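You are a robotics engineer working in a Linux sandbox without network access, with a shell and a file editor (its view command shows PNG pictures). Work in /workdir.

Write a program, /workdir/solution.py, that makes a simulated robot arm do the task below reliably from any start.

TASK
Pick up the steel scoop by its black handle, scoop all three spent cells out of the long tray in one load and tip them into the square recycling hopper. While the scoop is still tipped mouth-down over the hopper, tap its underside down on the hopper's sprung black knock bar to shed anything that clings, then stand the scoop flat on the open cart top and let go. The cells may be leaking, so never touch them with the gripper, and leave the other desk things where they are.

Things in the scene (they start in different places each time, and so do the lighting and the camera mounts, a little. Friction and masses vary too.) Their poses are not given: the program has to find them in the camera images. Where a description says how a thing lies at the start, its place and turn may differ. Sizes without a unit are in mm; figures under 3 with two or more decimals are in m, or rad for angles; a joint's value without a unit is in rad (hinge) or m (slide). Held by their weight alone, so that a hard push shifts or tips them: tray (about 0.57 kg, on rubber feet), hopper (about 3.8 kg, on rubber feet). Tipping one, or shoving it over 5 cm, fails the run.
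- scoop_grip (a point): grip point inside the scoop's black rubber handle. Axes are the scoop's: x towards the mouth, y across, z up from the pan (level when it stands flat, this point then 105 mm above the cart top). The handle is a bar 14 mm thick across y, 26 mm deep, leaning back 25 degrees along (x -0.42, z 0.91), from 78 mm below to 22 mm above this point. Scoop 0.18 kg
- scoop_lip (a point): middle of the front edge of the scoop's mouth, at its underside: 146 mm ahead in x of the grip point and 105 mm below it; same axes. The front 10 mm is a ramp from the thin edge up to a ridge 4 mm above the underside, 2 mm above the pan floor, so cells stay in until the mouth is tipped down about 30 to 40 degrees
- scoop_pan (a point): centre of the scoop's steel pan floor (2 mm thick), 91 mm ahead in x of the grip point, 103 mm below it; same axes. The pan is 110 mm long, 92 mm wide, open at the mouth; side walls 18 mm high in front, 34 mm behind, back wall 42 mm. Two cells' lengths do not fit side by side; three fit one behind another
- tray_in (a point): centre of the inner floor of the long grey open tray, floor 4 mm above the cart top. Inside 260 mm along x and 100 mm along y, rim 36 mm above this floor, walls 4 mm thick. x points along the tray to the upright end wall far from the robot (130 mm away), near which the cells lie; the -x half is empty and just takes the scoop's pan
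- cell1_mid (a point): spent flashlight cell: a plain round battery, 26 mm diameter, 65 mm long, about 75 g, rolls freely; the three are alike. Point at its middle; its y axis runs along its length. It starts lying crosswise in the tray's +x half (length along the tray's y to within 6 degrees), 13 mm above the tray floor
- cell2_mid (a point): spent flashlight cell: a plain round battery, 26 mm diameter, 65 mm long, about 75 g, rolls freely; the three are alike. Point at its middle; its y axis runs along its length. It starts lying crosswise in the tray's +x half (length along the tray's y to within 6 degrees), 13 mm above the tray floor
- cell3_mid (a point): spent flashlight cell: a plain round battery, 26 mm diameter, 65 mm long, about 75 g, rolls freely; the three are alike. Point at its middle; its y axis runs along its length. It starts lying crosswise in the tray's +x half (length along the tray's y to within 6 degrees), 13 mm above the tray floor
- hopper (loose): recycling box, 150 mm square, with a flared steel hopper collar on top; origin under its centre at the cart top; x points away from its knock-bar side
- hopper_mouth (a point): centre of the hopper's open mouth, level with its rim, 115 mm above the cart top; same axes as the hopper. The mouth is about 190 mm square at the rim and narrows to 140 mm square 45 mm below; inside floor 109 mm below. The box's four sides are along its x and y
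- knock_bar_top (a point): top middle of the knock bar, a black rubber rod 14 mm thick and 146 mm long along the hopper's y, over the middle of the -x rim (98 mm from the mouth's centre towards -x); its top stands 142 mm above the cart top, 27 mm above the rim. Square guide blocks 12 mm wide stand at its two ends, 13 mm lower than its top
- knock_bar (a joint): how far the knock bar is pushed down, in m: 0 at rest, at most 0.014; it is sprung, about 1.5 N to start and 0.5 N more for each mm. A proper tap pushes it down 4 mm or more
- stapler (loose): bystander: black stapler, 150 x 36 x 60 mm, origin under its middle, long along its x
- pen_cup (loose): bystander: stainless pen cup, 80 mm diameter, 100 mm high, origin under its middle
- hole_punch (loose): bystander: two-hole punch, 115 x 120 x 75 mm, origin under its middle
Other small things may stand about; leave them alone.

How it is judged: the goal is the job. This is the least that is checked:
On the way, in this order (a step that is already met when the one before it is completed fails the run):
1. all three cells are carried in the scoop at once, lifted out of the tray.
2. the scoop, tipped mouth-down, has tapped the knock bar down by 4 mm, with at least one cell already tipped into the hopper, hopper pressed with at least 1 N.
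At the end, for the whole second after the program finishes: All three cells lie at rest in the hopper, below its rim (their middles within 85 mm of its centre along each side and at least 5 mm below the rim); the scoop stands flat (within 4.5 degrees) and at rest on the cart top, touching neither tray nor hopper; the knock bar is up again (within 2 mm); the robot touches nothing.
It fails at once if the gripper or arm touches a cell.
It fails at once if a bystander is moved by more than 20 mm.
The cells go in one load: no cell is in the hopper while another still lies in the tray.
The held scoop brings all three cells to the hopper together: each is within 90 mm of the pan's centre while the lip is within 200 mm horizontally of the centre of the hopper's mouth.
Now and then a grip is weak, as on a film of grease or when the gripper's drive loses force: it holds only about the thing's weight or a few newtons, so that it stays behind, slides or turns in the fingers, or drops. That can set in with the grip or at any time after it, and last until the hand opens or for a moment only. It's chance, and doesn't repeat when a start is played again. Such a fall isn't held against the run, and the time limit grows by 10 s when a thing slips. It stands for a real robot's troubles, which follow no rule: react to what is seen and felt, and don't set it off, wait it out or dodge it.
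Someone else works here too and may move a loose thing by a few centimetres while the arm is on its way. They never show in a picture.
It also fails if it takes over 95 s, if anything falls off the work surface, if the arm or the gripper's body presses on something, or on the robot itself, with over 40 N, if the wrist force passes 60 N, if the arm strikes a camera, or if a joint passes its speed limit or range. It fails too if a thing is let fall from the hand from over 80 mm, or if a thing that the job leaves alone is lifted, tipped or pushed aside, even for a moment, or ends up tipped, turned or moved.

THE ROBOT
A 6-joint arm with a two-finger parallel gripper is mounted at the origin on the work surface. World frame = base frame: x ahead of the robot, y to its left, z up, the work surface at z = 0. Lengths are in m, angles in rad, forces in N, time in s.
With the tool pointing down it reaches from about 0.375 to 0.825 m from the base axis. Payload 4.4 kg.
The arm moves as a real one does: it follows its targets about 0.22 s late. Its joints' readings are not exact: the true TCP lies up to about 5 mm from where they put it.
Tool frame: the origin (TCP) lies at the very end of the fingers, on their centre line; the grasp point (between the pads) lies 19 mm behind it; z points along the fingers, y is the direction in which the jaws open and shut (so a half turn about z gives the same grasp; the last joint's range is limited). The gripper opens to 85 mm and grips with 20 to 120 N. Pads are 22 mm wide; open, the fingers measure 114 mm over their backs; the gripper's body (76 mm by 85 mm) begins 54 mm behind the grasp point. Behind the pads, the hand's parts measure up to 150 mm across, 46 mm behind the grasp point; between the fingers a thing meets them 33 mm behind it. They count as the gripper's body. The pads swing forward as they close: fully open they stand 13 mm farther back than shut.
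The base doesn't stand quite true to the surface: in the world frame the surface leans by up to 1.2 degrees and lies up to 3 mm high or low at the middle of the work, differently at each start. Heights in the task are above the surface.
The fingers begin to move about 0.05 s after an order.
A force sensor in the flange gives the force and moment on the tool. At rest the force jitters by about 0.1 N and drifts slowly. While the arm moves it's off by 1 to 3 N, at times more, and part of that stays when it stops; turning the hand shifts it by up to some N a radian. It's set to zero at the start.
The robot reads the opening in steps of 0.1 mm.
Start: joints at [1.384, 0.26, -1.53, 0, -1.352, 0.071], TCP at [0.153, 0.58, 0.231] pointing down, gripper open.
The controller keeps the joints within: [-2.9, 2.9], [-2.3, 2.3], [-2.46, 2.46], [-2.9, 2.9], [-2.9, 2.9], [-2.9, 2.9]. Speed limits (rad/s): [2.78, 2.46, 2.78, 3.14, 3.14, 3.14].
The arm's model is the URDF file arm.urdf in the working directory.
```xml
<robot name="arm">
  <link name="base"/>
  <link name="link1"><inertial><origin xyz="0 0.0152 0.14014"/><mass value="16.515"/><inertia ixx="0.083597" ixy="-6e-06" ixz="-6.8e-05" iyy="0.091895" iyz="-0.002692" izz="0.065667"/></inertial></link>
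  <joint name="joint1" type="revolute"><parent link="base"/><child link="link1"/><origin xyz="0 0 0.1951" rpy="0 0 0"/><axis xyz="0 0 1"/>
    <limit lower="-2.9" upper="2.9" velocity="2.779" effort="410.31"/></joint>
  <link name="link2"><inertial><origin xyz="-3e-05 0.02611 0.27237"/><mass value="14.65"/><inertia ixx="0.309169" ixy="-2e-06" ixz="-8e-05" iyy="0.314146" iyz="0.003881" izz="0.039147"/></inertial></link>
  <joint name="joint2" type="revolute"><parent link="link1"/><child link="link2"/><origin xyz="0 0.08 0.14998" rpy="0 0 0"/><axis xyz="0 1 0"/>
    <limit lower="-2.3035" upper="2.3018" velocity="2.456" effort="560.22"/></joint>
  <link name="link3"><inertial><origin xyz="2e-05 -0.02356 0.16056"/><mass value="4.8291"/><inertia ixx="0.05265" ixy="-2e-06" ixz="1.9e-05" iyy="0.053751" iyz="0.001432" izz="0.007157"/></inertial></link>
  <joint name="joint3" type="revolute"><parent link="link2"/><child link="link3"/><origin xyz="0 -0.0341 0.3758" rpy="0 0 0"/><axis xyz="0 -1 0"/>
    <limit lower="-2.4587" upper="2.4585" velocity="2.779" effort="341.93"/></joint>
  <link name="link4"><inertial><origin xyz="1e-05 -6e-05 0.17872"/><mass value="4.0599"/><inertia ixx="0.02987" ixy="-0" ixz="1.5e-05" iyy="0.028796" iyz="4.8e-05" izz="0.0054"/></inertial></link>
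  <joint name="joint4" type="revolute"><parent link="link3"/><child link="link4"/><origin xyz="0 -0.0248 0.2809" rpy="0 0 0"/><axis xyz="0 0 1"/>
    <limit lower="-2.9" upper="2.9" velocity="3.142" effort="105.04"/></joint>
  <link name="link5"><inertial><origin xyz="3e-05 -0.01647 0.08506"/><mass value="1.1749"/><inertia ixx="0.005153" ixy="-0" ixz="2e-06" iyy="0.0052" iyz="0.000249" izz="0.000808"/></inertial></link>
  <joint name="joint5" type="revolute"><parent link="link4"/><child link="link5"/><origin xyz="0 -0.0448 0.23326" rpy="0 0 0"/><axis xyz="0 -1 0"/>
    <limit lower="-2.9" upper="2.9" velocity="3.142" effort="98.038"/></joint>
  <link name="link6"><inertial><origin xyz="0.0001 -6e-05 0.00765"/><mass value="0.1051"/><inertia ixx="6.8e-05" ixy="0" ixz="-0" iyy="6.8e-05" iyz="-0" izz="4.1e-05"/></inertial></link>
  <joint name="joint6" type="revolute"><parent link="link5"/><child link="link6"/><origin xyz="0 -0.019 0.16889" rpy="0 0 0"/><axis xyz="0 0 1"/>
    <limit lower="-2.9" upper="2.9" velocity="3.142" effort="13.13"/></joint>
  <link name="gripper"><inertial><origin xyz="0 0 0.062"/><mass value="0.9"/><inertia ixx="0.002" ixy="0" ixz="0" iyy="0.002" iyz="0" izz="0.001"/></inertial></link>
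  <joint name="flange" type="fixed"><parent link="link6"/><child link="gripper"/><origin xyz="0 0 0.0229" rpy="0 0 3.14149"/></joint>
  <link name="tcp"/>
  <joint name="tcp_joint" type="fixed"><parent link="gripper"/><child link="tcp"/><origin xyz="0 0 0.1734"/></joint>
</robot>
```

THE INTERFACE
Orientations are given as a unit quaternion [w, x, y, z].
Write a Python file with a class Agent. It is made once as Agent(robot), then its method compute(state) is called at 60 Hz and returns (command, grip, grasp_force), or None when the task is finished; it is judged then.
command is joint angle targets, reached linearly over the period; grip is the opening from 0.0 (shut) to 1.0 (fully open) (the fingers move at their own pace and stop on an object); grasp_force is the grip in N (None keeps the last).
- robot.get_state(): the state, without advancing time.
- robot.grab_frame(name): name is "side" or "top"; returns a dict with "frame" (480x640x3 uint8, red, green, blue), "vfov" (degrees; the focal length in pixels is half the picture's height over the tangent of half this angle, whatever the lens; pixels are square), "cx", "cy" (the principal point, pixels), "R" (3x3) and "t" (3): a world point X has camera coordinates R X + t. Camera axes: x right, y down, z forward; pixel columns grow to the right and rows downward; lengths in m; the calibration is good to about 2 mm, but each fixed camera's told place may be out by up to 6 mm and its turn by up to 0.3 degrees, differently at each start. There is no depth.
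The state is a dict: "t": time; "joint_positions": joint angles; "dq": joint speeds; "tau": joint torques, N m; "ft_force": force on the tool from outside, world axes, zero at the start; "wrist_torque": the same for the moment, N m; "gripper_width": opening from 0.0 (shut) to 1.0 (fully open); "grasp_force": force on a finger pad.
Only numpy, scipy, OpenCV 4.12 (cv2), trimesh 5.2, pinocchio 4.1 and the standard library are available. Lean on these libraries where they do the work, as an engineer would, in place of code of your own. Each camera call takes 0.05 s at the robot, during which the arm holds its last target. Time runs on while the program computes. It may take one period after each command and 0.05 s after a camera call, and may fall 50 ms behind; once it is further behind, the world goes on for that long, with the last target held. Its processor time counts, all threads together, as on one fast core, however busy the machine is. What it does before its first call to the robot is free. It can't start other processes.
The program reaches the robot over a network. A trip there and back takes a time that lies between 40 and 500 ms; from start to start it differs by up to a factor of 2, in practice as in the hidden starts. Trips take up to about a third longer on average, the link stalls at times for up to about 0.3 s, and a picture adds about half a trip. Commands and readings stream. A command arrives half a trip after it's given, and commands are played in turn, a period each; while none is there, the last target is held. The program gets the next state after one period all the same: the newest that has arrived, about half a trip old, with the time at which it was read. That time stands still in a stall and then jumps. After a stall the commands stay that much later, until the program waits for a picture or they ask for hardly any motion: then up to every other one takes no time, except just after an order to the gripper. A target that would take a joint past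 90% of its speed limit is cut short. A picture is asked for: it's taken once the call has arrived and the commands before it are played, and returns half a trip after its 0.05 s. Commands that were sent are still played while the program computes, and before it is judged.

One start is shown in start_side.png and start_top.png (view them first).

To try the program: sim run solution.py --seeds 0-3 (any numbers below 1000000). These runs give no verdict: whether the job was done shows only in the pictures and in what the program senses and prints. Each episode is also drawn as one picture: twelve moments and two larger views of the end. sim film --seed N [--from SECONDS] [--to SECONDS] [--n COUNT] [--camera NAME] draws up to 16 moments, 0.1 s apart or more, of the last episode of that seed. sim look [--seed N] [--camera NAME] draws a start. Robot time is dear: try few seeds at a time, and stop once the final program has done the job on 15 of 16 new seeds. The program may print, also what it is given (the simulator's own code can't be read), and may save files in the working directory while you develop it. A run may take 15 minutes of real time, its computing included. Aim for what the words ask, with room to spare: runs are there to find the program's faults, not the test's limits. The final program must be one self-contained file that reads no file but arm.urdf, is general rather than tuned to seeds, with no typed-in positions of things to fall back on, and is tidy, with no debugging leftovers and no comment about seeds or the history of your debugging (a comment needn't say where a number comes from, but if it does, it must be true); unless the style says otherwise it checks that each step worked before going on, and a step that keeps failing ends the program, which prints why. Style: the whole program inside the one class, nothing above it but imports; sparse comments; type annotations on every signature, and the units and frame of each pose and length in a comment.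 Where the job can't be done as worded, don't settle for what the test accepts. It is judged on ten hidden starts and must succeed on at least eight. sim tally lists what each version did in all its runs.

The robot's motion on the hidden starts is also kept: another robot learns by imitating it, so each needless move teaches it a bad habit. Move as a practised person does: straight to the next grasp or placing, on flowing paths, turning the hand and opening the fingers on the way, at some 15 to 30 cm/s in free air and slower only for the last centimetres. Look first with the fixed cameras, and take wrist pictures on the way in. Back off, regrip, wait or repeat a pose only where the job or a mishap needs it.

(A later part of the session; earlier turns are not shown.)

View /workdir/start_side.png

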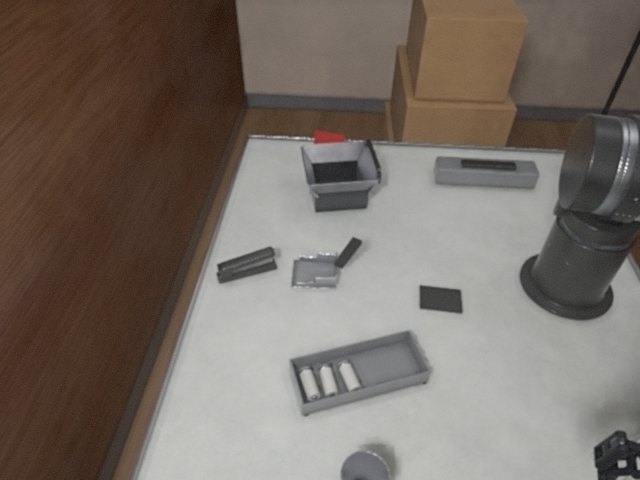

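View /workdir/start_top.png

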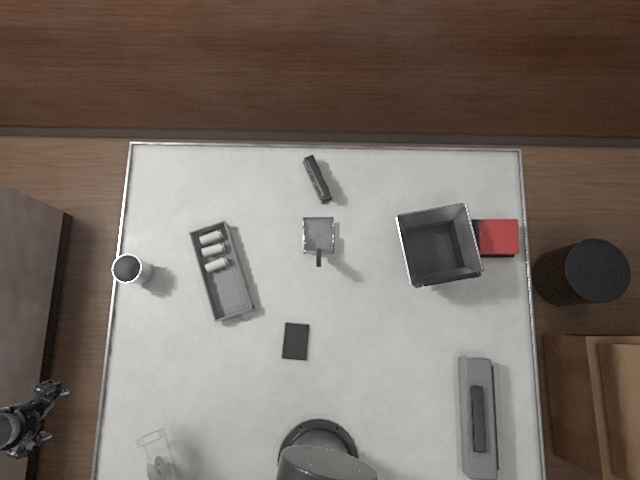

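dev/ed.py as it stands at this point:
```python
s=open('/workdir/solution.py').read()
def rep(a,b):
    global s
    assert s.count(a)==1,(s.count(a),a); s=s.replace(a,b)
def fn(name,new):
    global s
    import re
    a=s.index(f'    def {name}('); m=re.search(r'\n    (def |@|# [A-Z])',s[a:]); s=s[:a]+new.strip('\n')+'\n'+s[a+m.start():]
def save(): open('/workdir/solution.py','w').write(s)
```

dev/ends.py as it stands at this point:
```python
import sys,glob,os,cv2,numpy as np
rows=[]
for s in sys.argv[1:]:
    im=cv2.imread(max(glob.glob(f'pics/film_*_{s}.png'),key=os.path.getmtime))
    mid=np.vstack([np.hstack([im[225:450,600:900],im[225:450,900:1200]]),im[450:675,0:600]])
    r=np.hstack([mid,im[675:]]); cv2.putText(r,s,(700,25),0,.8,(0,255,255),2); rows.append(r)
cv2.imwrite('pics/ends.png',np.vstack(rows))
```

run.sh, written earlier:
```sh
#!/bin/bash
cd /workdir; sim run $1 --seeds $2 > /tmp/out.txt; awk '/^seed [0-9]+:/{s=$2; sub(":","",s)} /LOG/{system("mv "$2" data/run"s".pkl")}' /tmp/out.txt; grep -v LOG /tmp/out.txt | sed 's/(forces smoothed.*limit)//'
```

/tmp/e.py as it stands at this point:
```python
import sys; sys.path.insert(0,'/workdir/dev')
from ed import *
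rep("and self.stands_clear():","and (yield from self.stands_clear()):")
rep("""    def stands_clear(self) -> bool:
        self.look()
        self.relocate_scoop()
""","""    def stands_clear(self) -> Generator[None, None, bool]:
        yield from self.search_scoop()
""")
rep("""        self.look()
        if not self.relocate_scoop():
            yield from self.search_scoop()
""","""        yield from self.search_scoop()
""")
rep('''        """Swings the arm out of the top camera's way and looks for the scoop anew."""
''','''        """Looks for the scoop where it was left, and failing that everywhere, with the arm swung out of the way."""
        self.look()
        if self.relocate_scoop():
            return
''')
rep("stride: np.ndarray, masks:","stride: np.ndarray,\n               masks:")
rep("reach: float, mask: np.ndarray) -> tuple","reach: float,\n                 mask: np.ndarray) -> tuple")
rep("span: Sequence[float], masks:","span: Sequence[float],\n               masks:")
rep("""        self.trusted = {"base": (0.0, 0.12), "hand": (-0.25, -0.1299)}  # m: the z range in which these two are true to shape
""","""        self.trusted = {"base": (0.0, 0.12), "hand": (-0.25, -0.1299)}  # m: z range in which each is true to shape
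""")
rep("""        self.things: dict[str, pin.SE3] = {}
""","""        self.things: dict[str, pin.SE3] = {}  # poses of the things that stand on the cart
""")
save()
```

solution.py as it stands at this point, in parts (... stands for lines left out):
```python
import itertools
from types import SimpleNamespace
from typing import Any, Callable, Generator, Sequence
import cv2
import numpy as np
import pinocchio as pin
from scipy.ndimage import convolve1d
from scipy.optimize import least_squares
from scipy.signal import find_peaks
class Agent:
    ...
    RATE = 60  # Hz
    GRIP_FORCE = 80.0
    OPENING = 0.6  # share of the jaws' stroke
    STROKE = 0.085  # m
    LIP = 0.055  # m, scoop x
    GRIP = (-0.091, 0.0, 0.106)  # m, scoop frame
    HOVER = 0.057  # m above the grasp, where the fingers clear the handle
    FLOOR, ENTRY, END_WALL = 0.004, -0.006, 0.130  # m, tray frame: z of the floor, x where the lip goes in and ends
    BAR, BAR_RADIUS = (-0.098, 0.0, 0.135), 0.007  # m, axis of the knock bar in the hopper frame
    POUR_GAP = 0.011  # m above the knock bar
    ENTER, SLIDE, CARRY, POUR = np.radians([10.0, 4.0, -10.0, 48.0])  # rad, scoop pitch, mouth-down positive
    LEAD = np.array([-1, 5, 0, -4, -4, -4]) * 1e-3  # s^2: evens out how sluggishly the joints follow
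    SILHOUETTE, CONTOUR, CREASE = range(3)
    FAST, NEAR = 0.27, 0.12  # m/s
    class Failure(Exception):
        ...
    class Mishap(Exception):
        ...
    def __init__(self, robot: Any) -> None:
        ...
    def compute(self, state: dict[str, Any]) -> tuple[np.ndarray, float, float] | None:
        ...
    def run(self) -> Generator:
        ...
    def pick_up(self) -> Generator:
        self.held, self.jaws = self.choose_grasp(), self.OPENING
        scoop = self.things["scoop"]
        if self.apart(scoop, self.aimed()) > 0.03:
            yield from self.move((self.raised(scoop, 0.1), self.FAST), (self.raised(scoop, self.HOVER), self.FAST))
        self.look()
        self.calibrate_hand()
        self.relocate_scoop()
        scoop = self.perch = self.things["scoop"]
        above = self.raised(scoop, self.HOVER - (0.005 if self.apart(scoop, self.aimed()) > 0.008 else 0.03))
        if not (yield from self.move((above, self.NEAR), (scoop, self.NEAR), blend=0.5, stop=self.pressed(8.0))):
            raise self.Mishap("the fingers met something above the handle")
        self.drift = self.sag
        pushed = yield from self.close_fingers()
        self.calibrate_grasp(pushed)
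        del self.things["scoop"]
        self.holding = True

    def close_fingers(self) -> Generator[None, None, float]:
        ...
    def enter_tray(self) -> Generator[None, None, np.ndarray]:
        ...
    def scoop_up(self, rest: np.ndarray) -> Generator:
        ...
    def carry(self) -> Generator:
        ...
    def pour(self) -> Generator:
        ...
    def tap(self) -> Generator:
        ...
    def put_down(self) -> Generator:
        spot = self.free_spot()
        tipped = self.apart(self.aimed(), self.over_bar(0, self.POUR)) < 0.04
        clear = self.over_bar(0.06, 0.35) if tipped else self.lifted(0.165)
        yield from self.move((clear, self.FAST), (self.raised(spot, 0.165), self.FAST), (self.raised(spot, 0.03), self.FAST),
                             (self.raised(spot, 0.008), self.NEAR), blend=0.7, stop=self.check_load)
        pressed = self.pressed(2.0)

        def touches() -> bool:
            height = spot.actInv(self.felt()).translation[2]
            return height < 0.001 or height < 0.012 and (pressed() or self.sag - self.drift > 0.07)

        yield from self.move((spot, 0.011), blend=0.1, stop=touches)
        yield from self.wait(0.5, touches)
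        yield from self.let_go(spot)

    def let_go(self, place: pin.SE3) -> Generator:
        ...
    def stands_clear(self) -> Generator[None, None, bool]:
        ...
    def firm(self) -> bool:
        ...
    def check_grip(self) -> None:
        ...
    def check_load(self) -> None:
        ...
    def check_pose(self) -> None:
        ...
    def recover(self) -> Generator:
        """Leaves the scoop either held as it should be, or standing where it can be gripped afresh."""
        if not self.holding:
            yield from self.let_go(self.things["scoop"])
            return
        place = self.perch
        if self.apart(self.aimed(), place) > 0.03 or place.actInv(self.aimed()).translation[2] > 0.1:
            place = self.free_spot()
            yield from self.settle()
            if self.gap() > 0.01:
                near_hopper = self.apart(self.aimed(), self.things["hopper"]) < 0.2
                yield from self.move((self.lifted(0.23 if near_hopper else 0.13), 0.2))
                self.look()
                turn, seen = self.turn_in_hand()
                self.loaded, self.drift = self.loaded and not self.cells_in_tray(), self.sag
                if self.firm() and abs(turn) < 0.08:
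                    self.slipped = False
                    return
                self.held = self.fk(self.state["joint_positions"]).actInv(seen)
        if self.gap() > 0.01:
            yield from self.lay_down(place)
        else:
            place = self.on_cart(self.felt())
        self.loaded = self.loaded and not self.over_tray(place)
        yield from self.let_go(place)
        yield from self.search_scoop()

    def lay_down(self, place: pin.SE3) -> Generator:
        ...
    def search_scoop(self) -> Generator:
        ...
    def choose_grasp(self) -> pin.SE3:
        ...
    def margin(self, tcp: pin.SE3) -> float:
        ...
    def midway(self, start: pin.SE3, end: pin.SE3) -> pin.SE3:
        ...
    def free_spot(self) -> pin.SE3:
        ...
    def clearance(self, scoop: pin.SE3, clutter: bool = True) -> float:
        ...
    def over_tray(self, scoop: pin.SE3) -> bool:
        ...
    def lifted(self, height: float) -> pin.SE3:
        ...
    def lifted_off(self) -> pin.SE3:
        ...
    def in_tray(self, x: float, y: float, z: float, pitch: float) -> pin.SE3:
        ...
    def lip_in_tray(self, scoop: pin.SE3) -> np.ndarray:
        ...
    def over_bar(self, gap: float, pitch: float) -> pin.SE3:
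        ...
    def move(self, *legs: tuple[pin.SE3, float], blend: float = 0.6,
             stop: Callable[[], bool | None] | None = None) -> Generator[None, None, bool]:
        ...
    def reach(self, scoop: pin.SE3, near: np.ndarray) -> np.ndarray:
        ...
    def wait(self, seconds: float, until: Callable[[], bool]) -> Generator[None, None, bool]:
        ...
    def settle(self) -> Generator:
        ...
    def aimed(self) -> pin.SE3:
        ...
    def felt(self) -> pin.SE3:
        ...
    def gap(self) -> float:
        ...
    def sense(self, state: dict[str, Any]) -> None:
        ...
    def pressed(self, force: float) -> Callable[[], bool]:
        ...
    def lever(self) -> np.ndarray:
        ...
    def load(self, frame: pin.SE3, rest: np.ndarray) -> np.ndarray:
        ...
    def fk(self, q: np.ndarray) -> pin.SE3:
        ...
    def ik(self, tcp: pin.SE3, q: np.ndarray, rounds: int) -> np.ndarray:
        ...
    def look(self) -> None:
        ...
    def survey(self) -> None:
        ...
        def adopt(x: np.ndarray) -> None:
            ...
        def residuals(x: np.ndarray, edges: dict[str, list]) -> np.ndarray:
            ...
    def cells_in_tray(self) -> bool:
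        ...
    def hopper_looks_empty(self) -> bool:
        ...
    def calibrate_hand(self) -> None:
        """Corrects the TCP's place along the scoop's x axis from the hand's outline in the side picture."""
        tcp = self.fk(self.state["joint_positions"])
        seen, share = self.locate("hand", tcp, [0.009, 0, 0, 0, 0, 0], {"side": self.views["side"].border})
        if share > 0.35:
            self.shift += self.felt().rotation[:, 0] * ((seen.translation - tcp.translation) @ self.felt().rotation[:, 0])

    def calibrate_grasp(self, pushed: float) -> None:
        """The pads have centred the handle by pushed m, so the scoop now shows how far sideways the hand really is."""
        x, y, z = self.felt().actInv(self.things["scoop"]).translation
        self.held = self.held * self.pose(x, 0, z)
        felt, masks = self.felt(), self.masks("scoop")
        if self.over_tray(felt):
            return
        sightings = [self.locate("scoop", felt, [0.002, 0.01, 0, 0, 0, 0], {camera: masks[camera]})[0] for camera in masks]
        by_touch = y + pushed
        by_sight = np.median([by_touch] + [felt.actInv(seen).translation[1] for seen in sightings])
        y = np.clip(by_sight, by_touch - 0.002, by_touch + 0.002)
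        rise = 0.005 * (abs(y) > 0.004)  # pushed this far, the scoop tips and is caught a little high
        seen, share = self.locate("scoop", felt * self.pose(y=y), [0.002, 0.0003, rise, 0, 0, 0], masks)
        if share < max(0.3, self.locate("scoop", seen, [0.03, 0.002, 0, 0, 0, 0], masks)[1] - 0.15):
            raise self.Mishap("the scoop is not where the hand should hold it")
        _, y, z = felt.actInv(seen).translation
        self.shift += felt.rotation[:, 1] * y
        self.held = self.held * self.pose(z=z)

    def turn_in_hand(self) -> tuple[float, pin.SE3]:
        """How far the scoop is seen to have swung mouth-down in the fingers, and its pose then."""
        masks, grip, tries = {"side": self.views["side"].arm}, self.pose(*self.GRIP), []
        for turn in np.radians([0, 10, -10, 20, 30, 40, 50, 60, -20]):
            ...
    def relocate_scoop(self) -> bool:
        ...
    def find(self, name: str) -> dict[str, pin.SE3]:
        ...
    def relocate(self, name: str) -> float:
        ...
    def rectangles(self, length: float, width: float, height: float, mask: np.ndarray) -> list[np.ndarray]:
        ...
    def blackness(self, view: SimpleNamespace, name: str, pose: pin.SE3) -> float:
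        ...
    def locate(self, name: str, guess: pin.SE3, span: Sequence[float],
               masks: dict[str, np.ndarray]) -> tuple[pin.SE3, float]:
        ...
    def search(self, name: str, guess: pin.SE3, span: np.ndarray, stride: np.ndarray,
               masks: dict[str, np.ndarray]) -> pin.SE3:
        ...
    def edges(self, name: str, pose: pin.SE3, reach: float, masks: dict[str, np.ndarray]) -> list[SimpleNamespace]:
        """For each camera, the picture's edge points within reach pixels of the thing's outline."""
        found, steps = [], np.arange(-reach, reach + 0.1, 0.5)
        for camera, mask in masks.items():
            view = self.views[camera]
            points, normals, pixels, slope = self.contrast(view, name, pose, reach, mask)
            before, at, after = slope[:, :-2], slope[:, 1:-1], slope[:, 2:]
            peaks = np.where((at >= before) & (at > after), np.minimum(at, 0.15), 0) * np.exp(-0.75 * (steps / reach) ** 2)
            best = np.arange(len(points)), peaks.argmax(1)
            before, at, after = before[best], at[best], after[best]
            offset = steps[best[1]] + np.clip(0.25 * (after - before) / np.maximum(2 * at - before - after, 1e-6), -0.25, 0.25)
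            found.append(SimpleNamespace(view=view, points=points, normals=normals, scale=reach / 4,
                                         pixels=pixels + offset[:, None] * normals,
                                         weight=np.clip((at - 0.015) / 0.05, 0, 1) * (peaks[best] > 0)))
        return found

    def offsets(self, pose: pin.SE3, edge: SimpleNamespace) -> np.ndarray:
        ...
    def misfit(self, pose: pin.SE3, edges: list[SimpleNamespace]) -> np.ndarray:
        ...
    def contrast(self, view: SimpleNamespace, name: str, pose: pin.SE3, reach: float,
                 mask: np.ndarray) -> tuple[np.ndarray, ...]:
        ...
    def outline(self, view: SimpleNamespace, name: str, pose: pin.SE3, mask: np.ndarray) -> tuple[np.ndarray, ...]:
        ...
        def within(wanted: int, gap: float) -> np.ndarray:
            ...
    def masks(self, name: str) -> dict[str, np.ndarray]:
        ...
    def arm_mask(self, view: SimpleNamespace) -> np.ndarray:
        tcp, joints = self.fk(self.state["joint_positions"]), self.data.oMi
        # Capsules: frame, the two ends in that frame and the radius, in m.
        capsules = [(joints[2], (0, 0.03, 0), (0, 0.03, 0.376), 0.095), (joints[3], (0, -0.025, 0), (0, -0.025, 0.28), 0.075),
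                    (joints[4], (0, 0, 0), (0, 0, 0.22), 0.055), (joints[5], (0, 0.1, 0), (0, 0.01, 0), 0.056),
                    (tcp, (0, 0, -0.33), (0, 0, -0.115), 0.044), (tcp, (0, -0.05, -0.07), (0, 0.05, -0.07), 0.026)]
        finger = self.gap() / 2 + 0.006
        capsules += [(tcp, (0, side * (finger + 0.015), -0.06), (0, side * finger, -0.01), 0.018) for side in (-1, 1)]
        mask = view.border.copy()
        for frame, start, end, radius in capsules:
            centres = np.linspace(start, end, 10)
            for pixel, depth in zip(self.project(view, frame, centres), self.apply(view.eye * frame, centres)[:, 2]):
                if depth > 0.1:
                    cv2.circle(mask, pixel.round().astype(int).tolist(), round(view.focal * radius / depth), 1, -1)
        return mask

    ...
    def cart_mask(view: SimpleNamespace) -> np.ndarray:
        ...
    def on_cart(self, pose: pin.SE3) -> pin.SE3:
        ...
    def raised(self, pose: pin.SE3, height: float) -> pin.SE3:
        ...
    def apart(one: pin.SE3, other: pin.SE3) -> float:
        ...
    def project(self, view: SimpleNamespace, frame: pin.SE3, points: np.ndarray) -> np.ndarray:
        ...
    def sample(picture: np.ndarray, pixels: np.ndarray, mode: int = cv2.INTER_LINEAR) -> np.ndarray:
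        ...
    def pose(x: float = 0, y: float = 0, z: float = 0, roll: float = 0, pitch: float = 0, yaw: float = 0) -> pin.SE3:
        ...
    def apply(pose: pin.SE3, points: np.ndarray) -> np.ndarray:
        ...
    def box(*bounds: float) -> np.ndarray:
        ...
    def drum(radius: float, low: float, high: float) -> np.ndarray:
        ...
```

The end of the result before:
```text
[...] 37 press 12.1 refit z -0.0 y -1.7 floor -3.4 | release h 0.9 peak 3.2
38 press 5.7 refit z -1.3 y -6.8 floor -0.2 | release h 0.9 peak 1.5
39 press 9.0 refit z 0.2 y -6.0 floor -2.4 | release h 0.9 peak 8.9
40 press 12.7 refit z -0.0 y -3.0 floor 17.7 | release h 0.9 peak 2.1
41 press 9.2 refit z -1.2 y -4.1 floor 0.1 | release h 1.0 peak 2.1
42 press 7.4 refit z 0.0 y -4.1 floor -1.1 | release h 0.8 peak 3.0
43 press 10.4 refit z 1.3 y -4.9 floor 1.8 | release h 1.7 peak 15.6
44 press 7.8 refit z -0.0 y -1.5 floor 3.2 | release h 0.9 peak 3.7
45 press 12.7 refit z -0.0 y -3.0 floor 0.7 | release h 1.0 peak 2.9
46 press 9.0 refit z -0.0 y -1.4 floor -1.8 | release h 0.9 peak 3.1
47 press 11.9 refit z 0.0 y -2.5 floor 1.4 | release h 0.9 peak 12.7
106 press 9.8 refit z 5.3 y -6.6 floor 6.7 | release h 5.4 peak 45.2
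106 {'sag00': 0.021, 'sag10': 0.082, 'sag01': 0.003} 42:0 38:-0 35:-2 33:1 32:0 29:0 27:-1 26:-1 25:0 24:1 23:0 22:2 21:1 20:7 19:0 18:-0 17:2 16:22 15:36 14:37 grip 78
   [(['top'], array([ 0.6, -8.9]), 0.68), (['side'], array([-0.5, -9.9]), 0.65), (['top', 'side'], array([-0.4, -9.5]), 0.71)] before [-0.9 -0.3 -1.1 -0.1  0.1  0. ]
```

```bash
cd /workdir/dev && cat > /tmp/e.py <<'EOF'
import sys; sys.path.insert(0,'/workdir/dev')
from ed import *
fn('calibrate_grasp','''
    def calibrate_grasp(self, pushed: float) -> None:
        """The pads have centred the handle by pushed m, so the scoop now shows how far sideways the hand really is."""
        x, y, z = self.felt().actInv(self.things["scoop"]).translation
        self.held = self.held * self.pose(x, 0, z)
        felt, masks = self.felt(), self.masks("scoop")
        if self.over_tray(felt):
            return
        sightings = [self.locate("scoop", felt, [0.002, 0.01, 0, 0, 0, 0], {name: masks[name]})[0] for name in masks]
        median = np.median([y + pushed] + [felt.actInv(seen).translation[1] for seen in sightings])
        way = np.sign(pushed)  # touch can miss the first jolt, so it is only a lower bound
        y = way * max(way * median, way * (y + pushed) - 0.002)
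        here, elsewhere = (self.locate("scoop", felt * self.pose(y=y), [span, 0.002, 0, 0, 0, 0], masks)[1]
                           for span in (0.002, 0.03))
        if here < max(0.3, elsewhere - 0.15):
            raise self.Mishap("the scoop is not where the hand should hold it")
        self.shift += felt.rotation[:, 1] * y
''')
rep("""                if self.firm() and abs(turn) < 0.08:
                    self.slipped = False
""","""                if not self.slipped and abs(turn) < 0.08:
""")
rep("""(self.raised(spot, 0.165), self.FAST), (self.raised(spot, 0.03), self.FAST),
                             (self.raised(spot, 0.008), self.NEAR), blend=0.7, stop=self.check_load)""","""(self.raised(spot, 0.165), self.FAST),
                             (self.raised(spot, 0.03), self.FAST), (self.raised(spot, 0.008), self.NEAR),
                             blend=0.7, stop=self.check_load)""")
rep("""            offset = steps[best[1]] + np.clip(0.25 * (after - before) / np.maximum(2 * at - before - after, 1e-6), -0.25, 0.25)""",
"""            offset = steps[best[1]] + np.clip((after - before) / np.maximum(2 * at - before - after, 1e-6), -1, 1) / 4""")
rep("0.376), 0.095), (joints[3]","0.376), 0.095),\n                    (joints[3]")
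save()
EOF
python3 /tmp/e.py; cd ..; dev/run.sh dev/w.py 106;  sim run solution.py --seeds 200-203 | sed 's/(forces smoothed.*limit)//'; python3 dev/ends.py 200 201 202 203
```

View /workdir/pics/ends.png

```text
seed 106: ran (30.2 s, 0.86 s of it while the program computed)
  peaks : {'wrist_N': 9.72, 'joint_speed': 0.45}
  printed:
      touch -4.7 used -8.7
      turn 0.3 [-1.8 -0.   3.7] shift [-2.5 -8.4 -0.1] lean -15.0
      wall at [ 1.279e+02 -1.000e-01  1.800e+00]
      tap peak 6.6 at -6.7 sag -0.077
    The cells are tipped in, the bar is tapped and the scoop stands on the cart.
       {'sag00': 0.014, 'sag10': 0.059, 'sag01': 0.002}
seed 106 drawn, picture: /workdir/pics/film_102_106.png
1 run
seed 200: ran (29.12 s, 0.76 s of it while the program computed)
  peaks : {'wrist_N': 10.8, 'joint_speed': 0.51}
  printed:
    The cells are tipped in, the bar is tapped and the scoop stands on the cart.
seed 201: ran (29.82 s, 0.73 s of it while the program computed)
  peaks : {'wrist_N': 24.25, 'joint_speed': 0.45}
  printed:
    The cells are tipped in, the bar is tapped and the scoop stands on the cart.
seed 202: ran (34.23 s, 0.72 s of it while the program computed)
  peaks : {'wrist_N': 10.95, 'joint_speed': 0.43}
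  printed:
    6.6 s: the grip is weak; gripping again.
    7.8 s: the grip is weak; gripping again.
    9.0 s: the grip is weak; gripping again.
    The cells are tipped in, the bar is tapped and the scoop stands on the cart.
seed 203: ran (29.96 s, 0.74 s of it while the program computed)
  peaks : {'wrist_N': 11.33, 'joint_speed': 0.39}; upsets: ['scoop was moved 23 mm at 4.2 s']
  printed:
    The cells are tipped in, the bar is tapped and the scoop stands on the cart.
seed 200 drawn, picture: /workdir/pics/film_106_200.png
seed 201 drawn, picture: /workdir/pics/film_106_201.png
seed 202 drawn, picture: /workdir/pics/film_106_202.png
seed 203 drawn, picture: /workdir/pics/film_106_203.png
4 run
```

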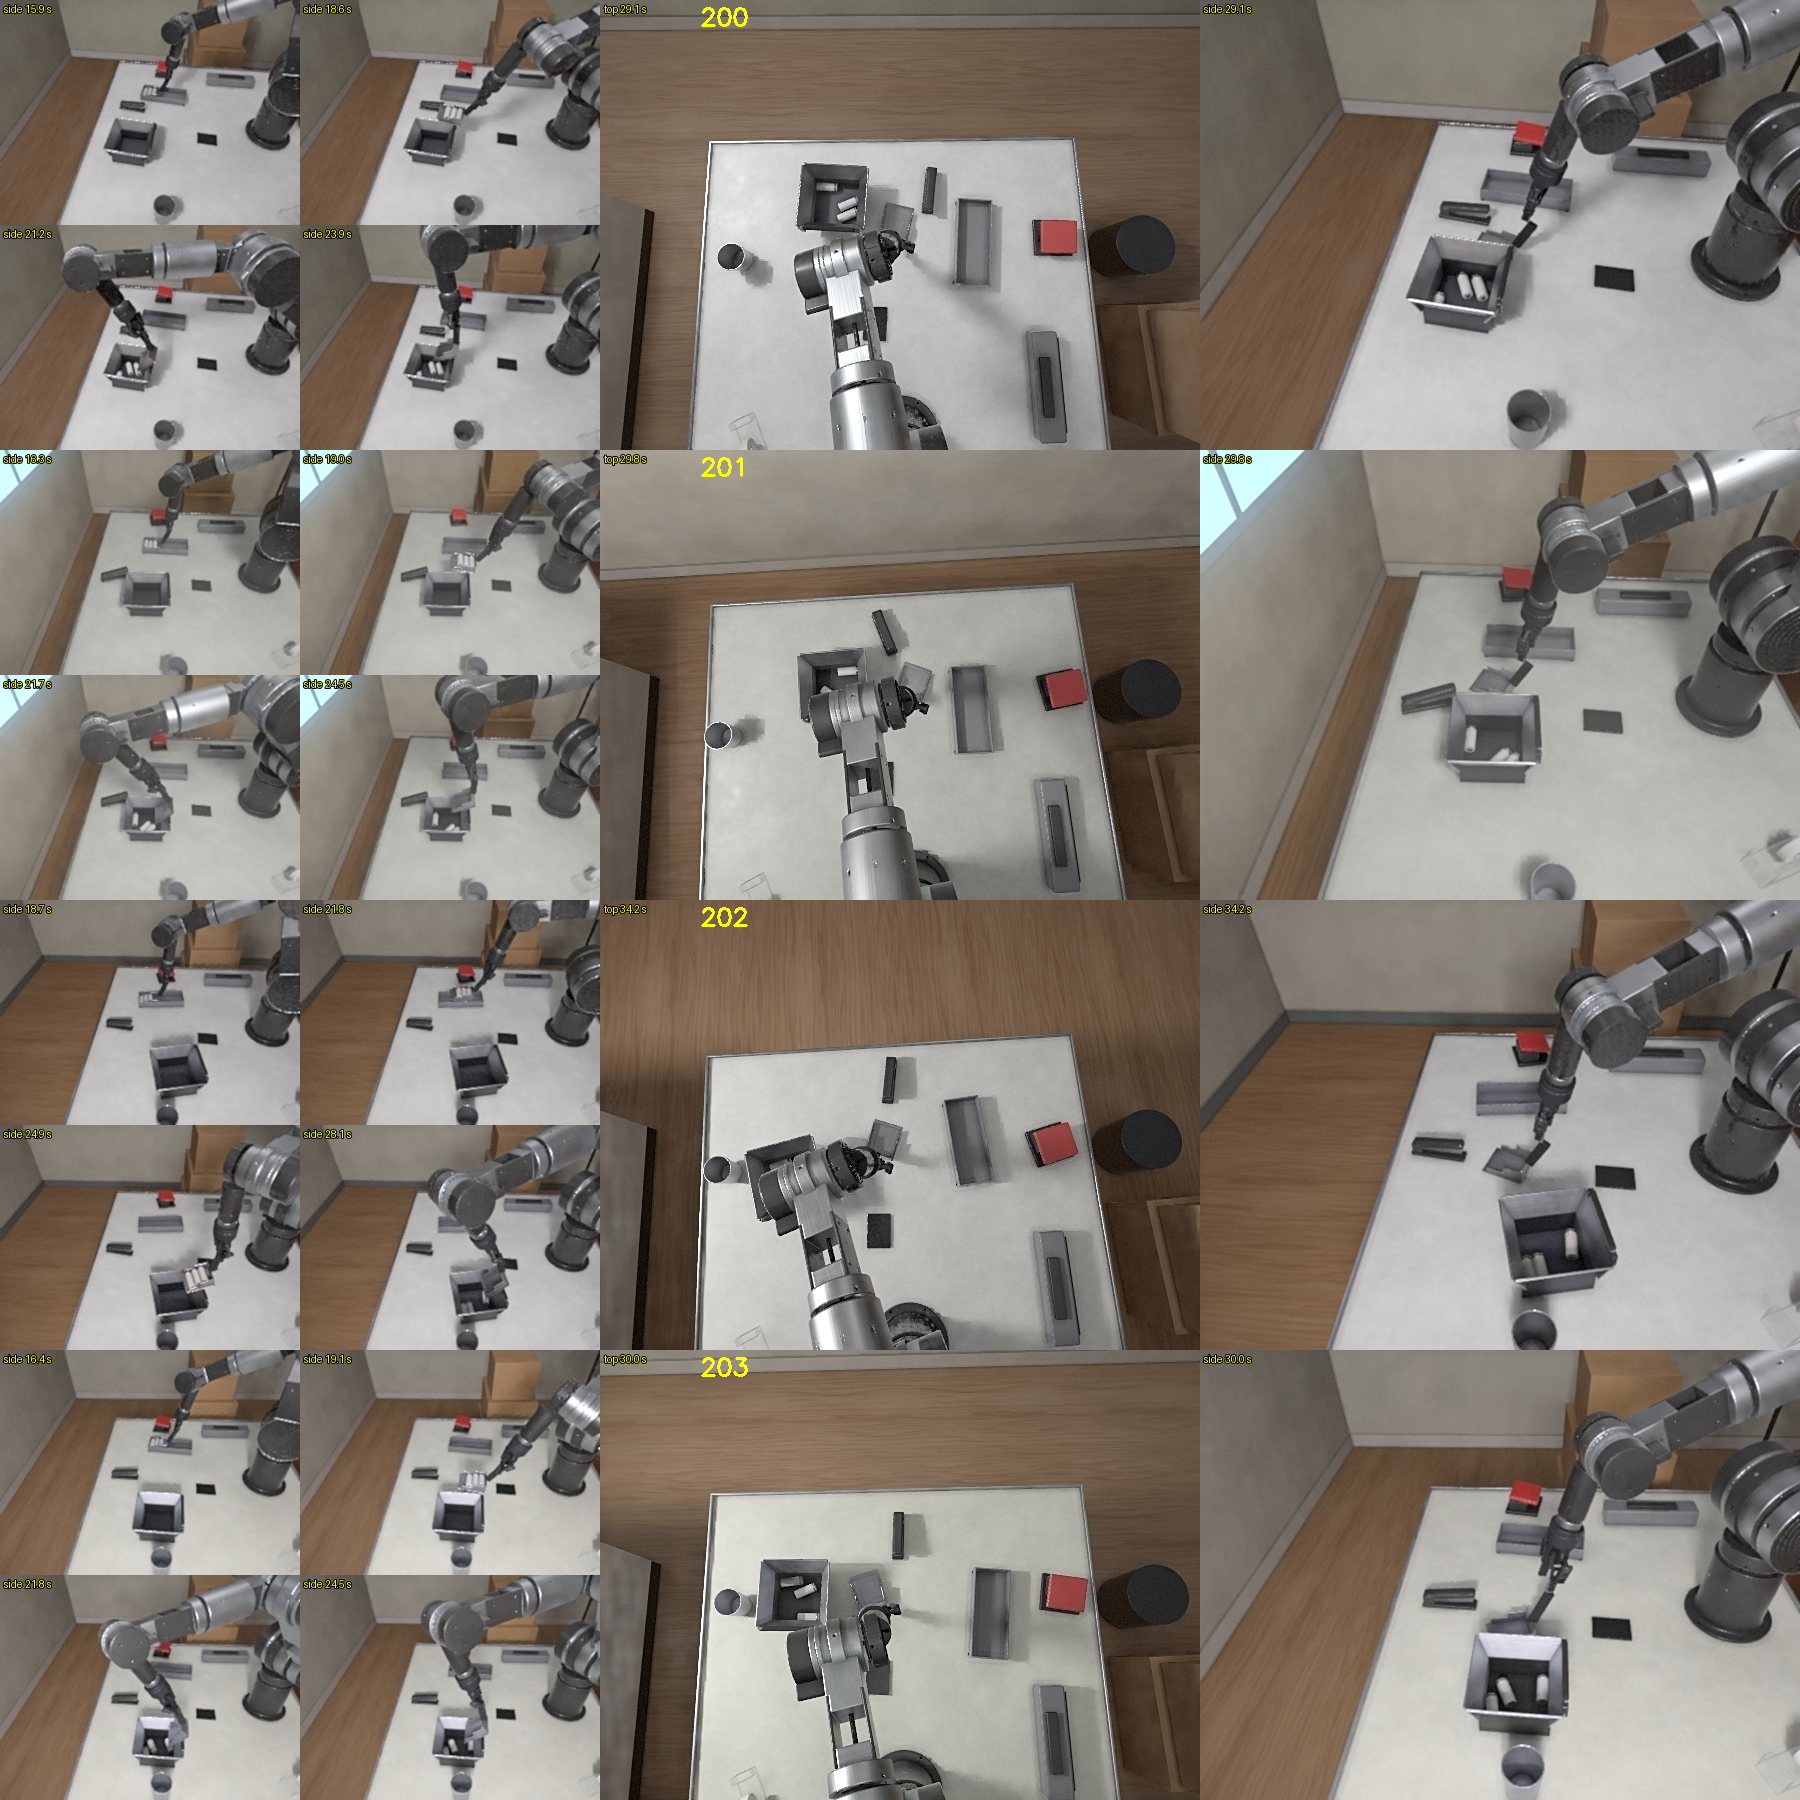

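```bash
cd /workdir; sim run solution.py --seeds 204-207 | sed 's/(forces smoothed.*limit)//'; python3 dev/ends.py 204 205 206 207
```

View /workdir/pics/ends.png

```text
seed 204: ran (45.07 s, 0.8 s of it while the program computed)
  peaks : {'wrist_N': 9.5, 'joint_speed': 0.4}
  printed:
    9.1 s: the grip on the handle gave way; recovering.
    The cells are tipped in, the bar is tapped and the scoop stands on the cart.
seed 205: ran (30.38 s, 0.78 s of it while the program computed)
  peaks : {'wrist_N': 11.3, 'joint_speed': 0.42}; upsets: ['scoop was moved 21 mm at 4.7 s']
  printed:
    The cells are tipped in, the bar is tapped and the scoop stands on the cart.
seed 206: ran (30.02 s, 0.76 s of it while the program computed)
  peaks : {'wrist_N': 9.93, 'joint_speed': 0.48}; upsets: ['scoop was moved 22 mm at 4.1 s']
  printed:
    The cells are tipped in, the bar is tapped and the scoop stands on the cart.
seed 207: ran (30.21 s, 0.76 s of it while the program computed)
  peaks : {'wrist_N': 9.34, 'joint_speed': 0.38}; upsets: ['scoop was moved 16 mm at 3.6 s']
  printed:
    The cells are tipped in, the bar is tapped and the scoop stands on the cart.
seed 204 drawn, picture: /workdir/pics/film_110_204.png
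seed 205 drawn, picture: /workdir/pics/film_110_205.png
seed 206 drawn, picture: /workdir/pics/film_110_206.png
seed 207 drawn, picture: /workdir/pics/film_110_207.png
4 run
```

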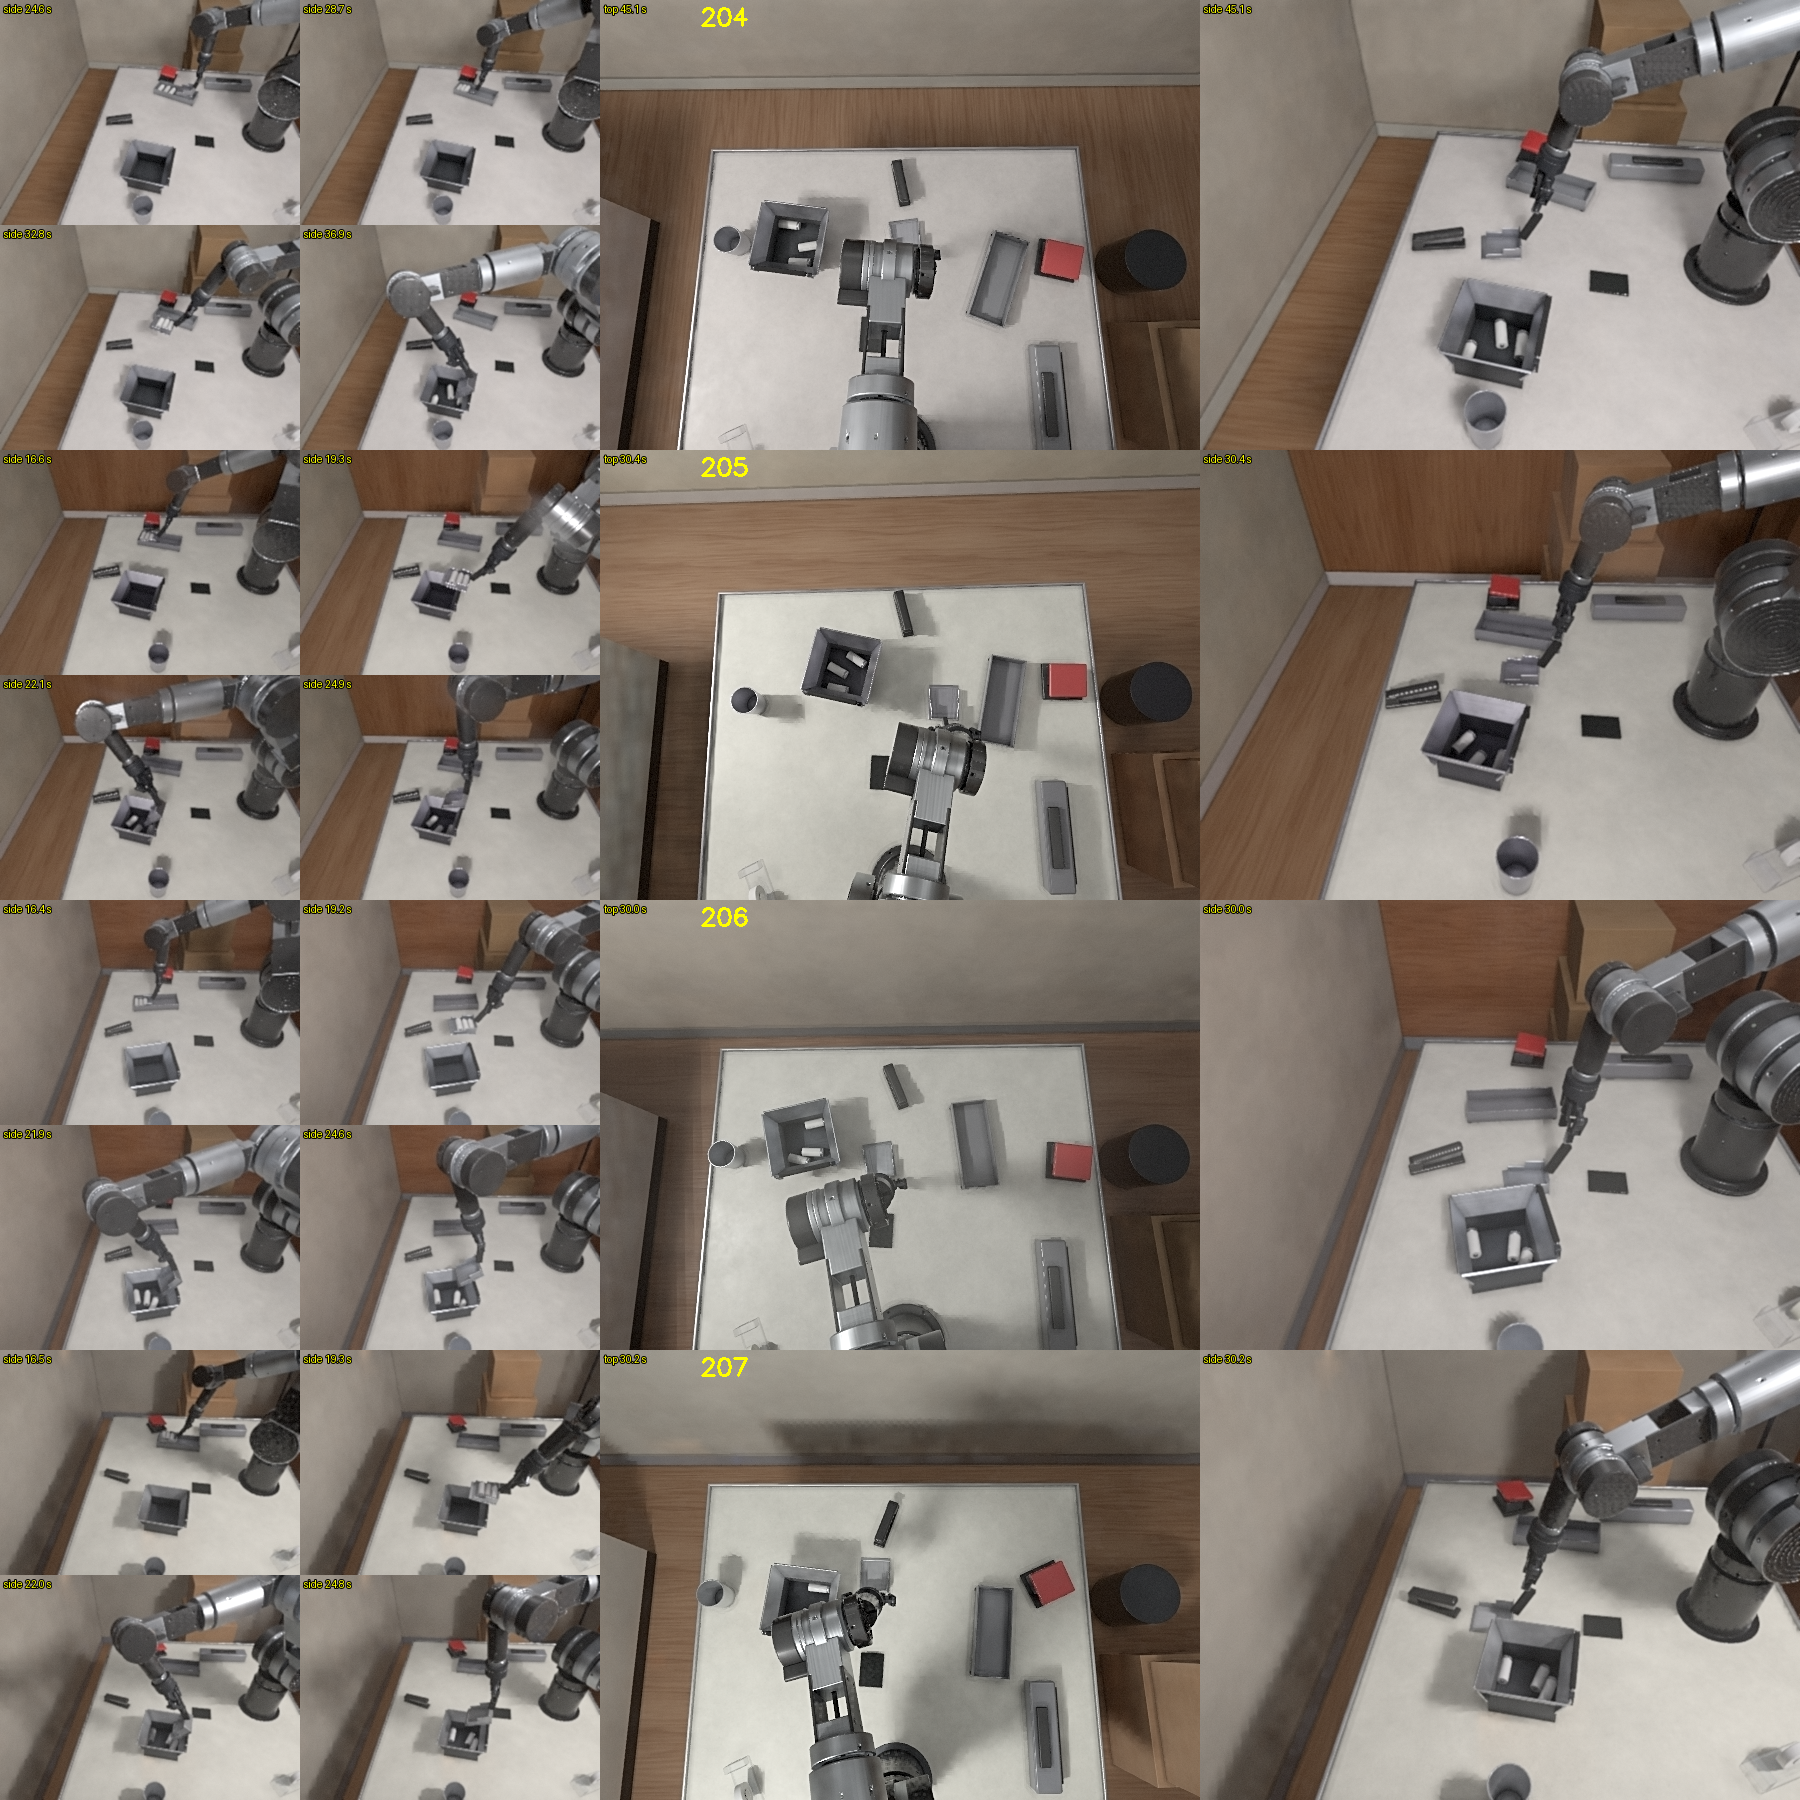

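```bash
cd /workdir; sim run solution.py --seeds 208-211 | sed 's/(forces smoothed.*limit)//'; python3 dev/ends.py 208 209 210 211
```

View /workdir/pics/ends.png

```text
seed 208: ran (32.44 s, 0.77 s of it while the program computed)
  peaks : {'wrist_N': 9.37, 'joint_speed': 0.45}
  printed:
    The cells are tipped in, the bar is tapped and the scoop stands on the cart.
seed 209: ran (32.37 s, 0.78 s of it while the program computed)
  peaks : {'wrist_N': 19.22, 'joint_speed': 0.43}
  printed:
    The cells are tipped in, the bar is tapped and the scoop stands on the cart.
seed 210: ran (6.37 s, 0.59 s of it while the program computed)
  peaks : {'wrist_N': 0.9, 'joint_speed': 0.26}; upsets: ['scoop was moved 23 mm at 4.5 s']
  printed:
    Giving up: the work is out of the arm's reach.
seed 211: ran (30.88 s, 0.69 s of it while the program computed)
  peaks : {'wrist_N': 24.46, 'joint_speed': 0.51}; upsets: ['scoop was moved 22 mm at 4.1 s']
  printed:
    The cells are tipped in, the bar is tapped and the scoop stands on the cart.
seed 208 drawn, picture: /workdir/pics/film_114_208.png
seed 209 drawn, picture: /workdir/pics/film_114_209.png
seed 210 drawn, picture: /workdir/pics/film_114_210.png
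seed 211 drawn, picture: /workdir/pics/film_114_211.png
4 run
```

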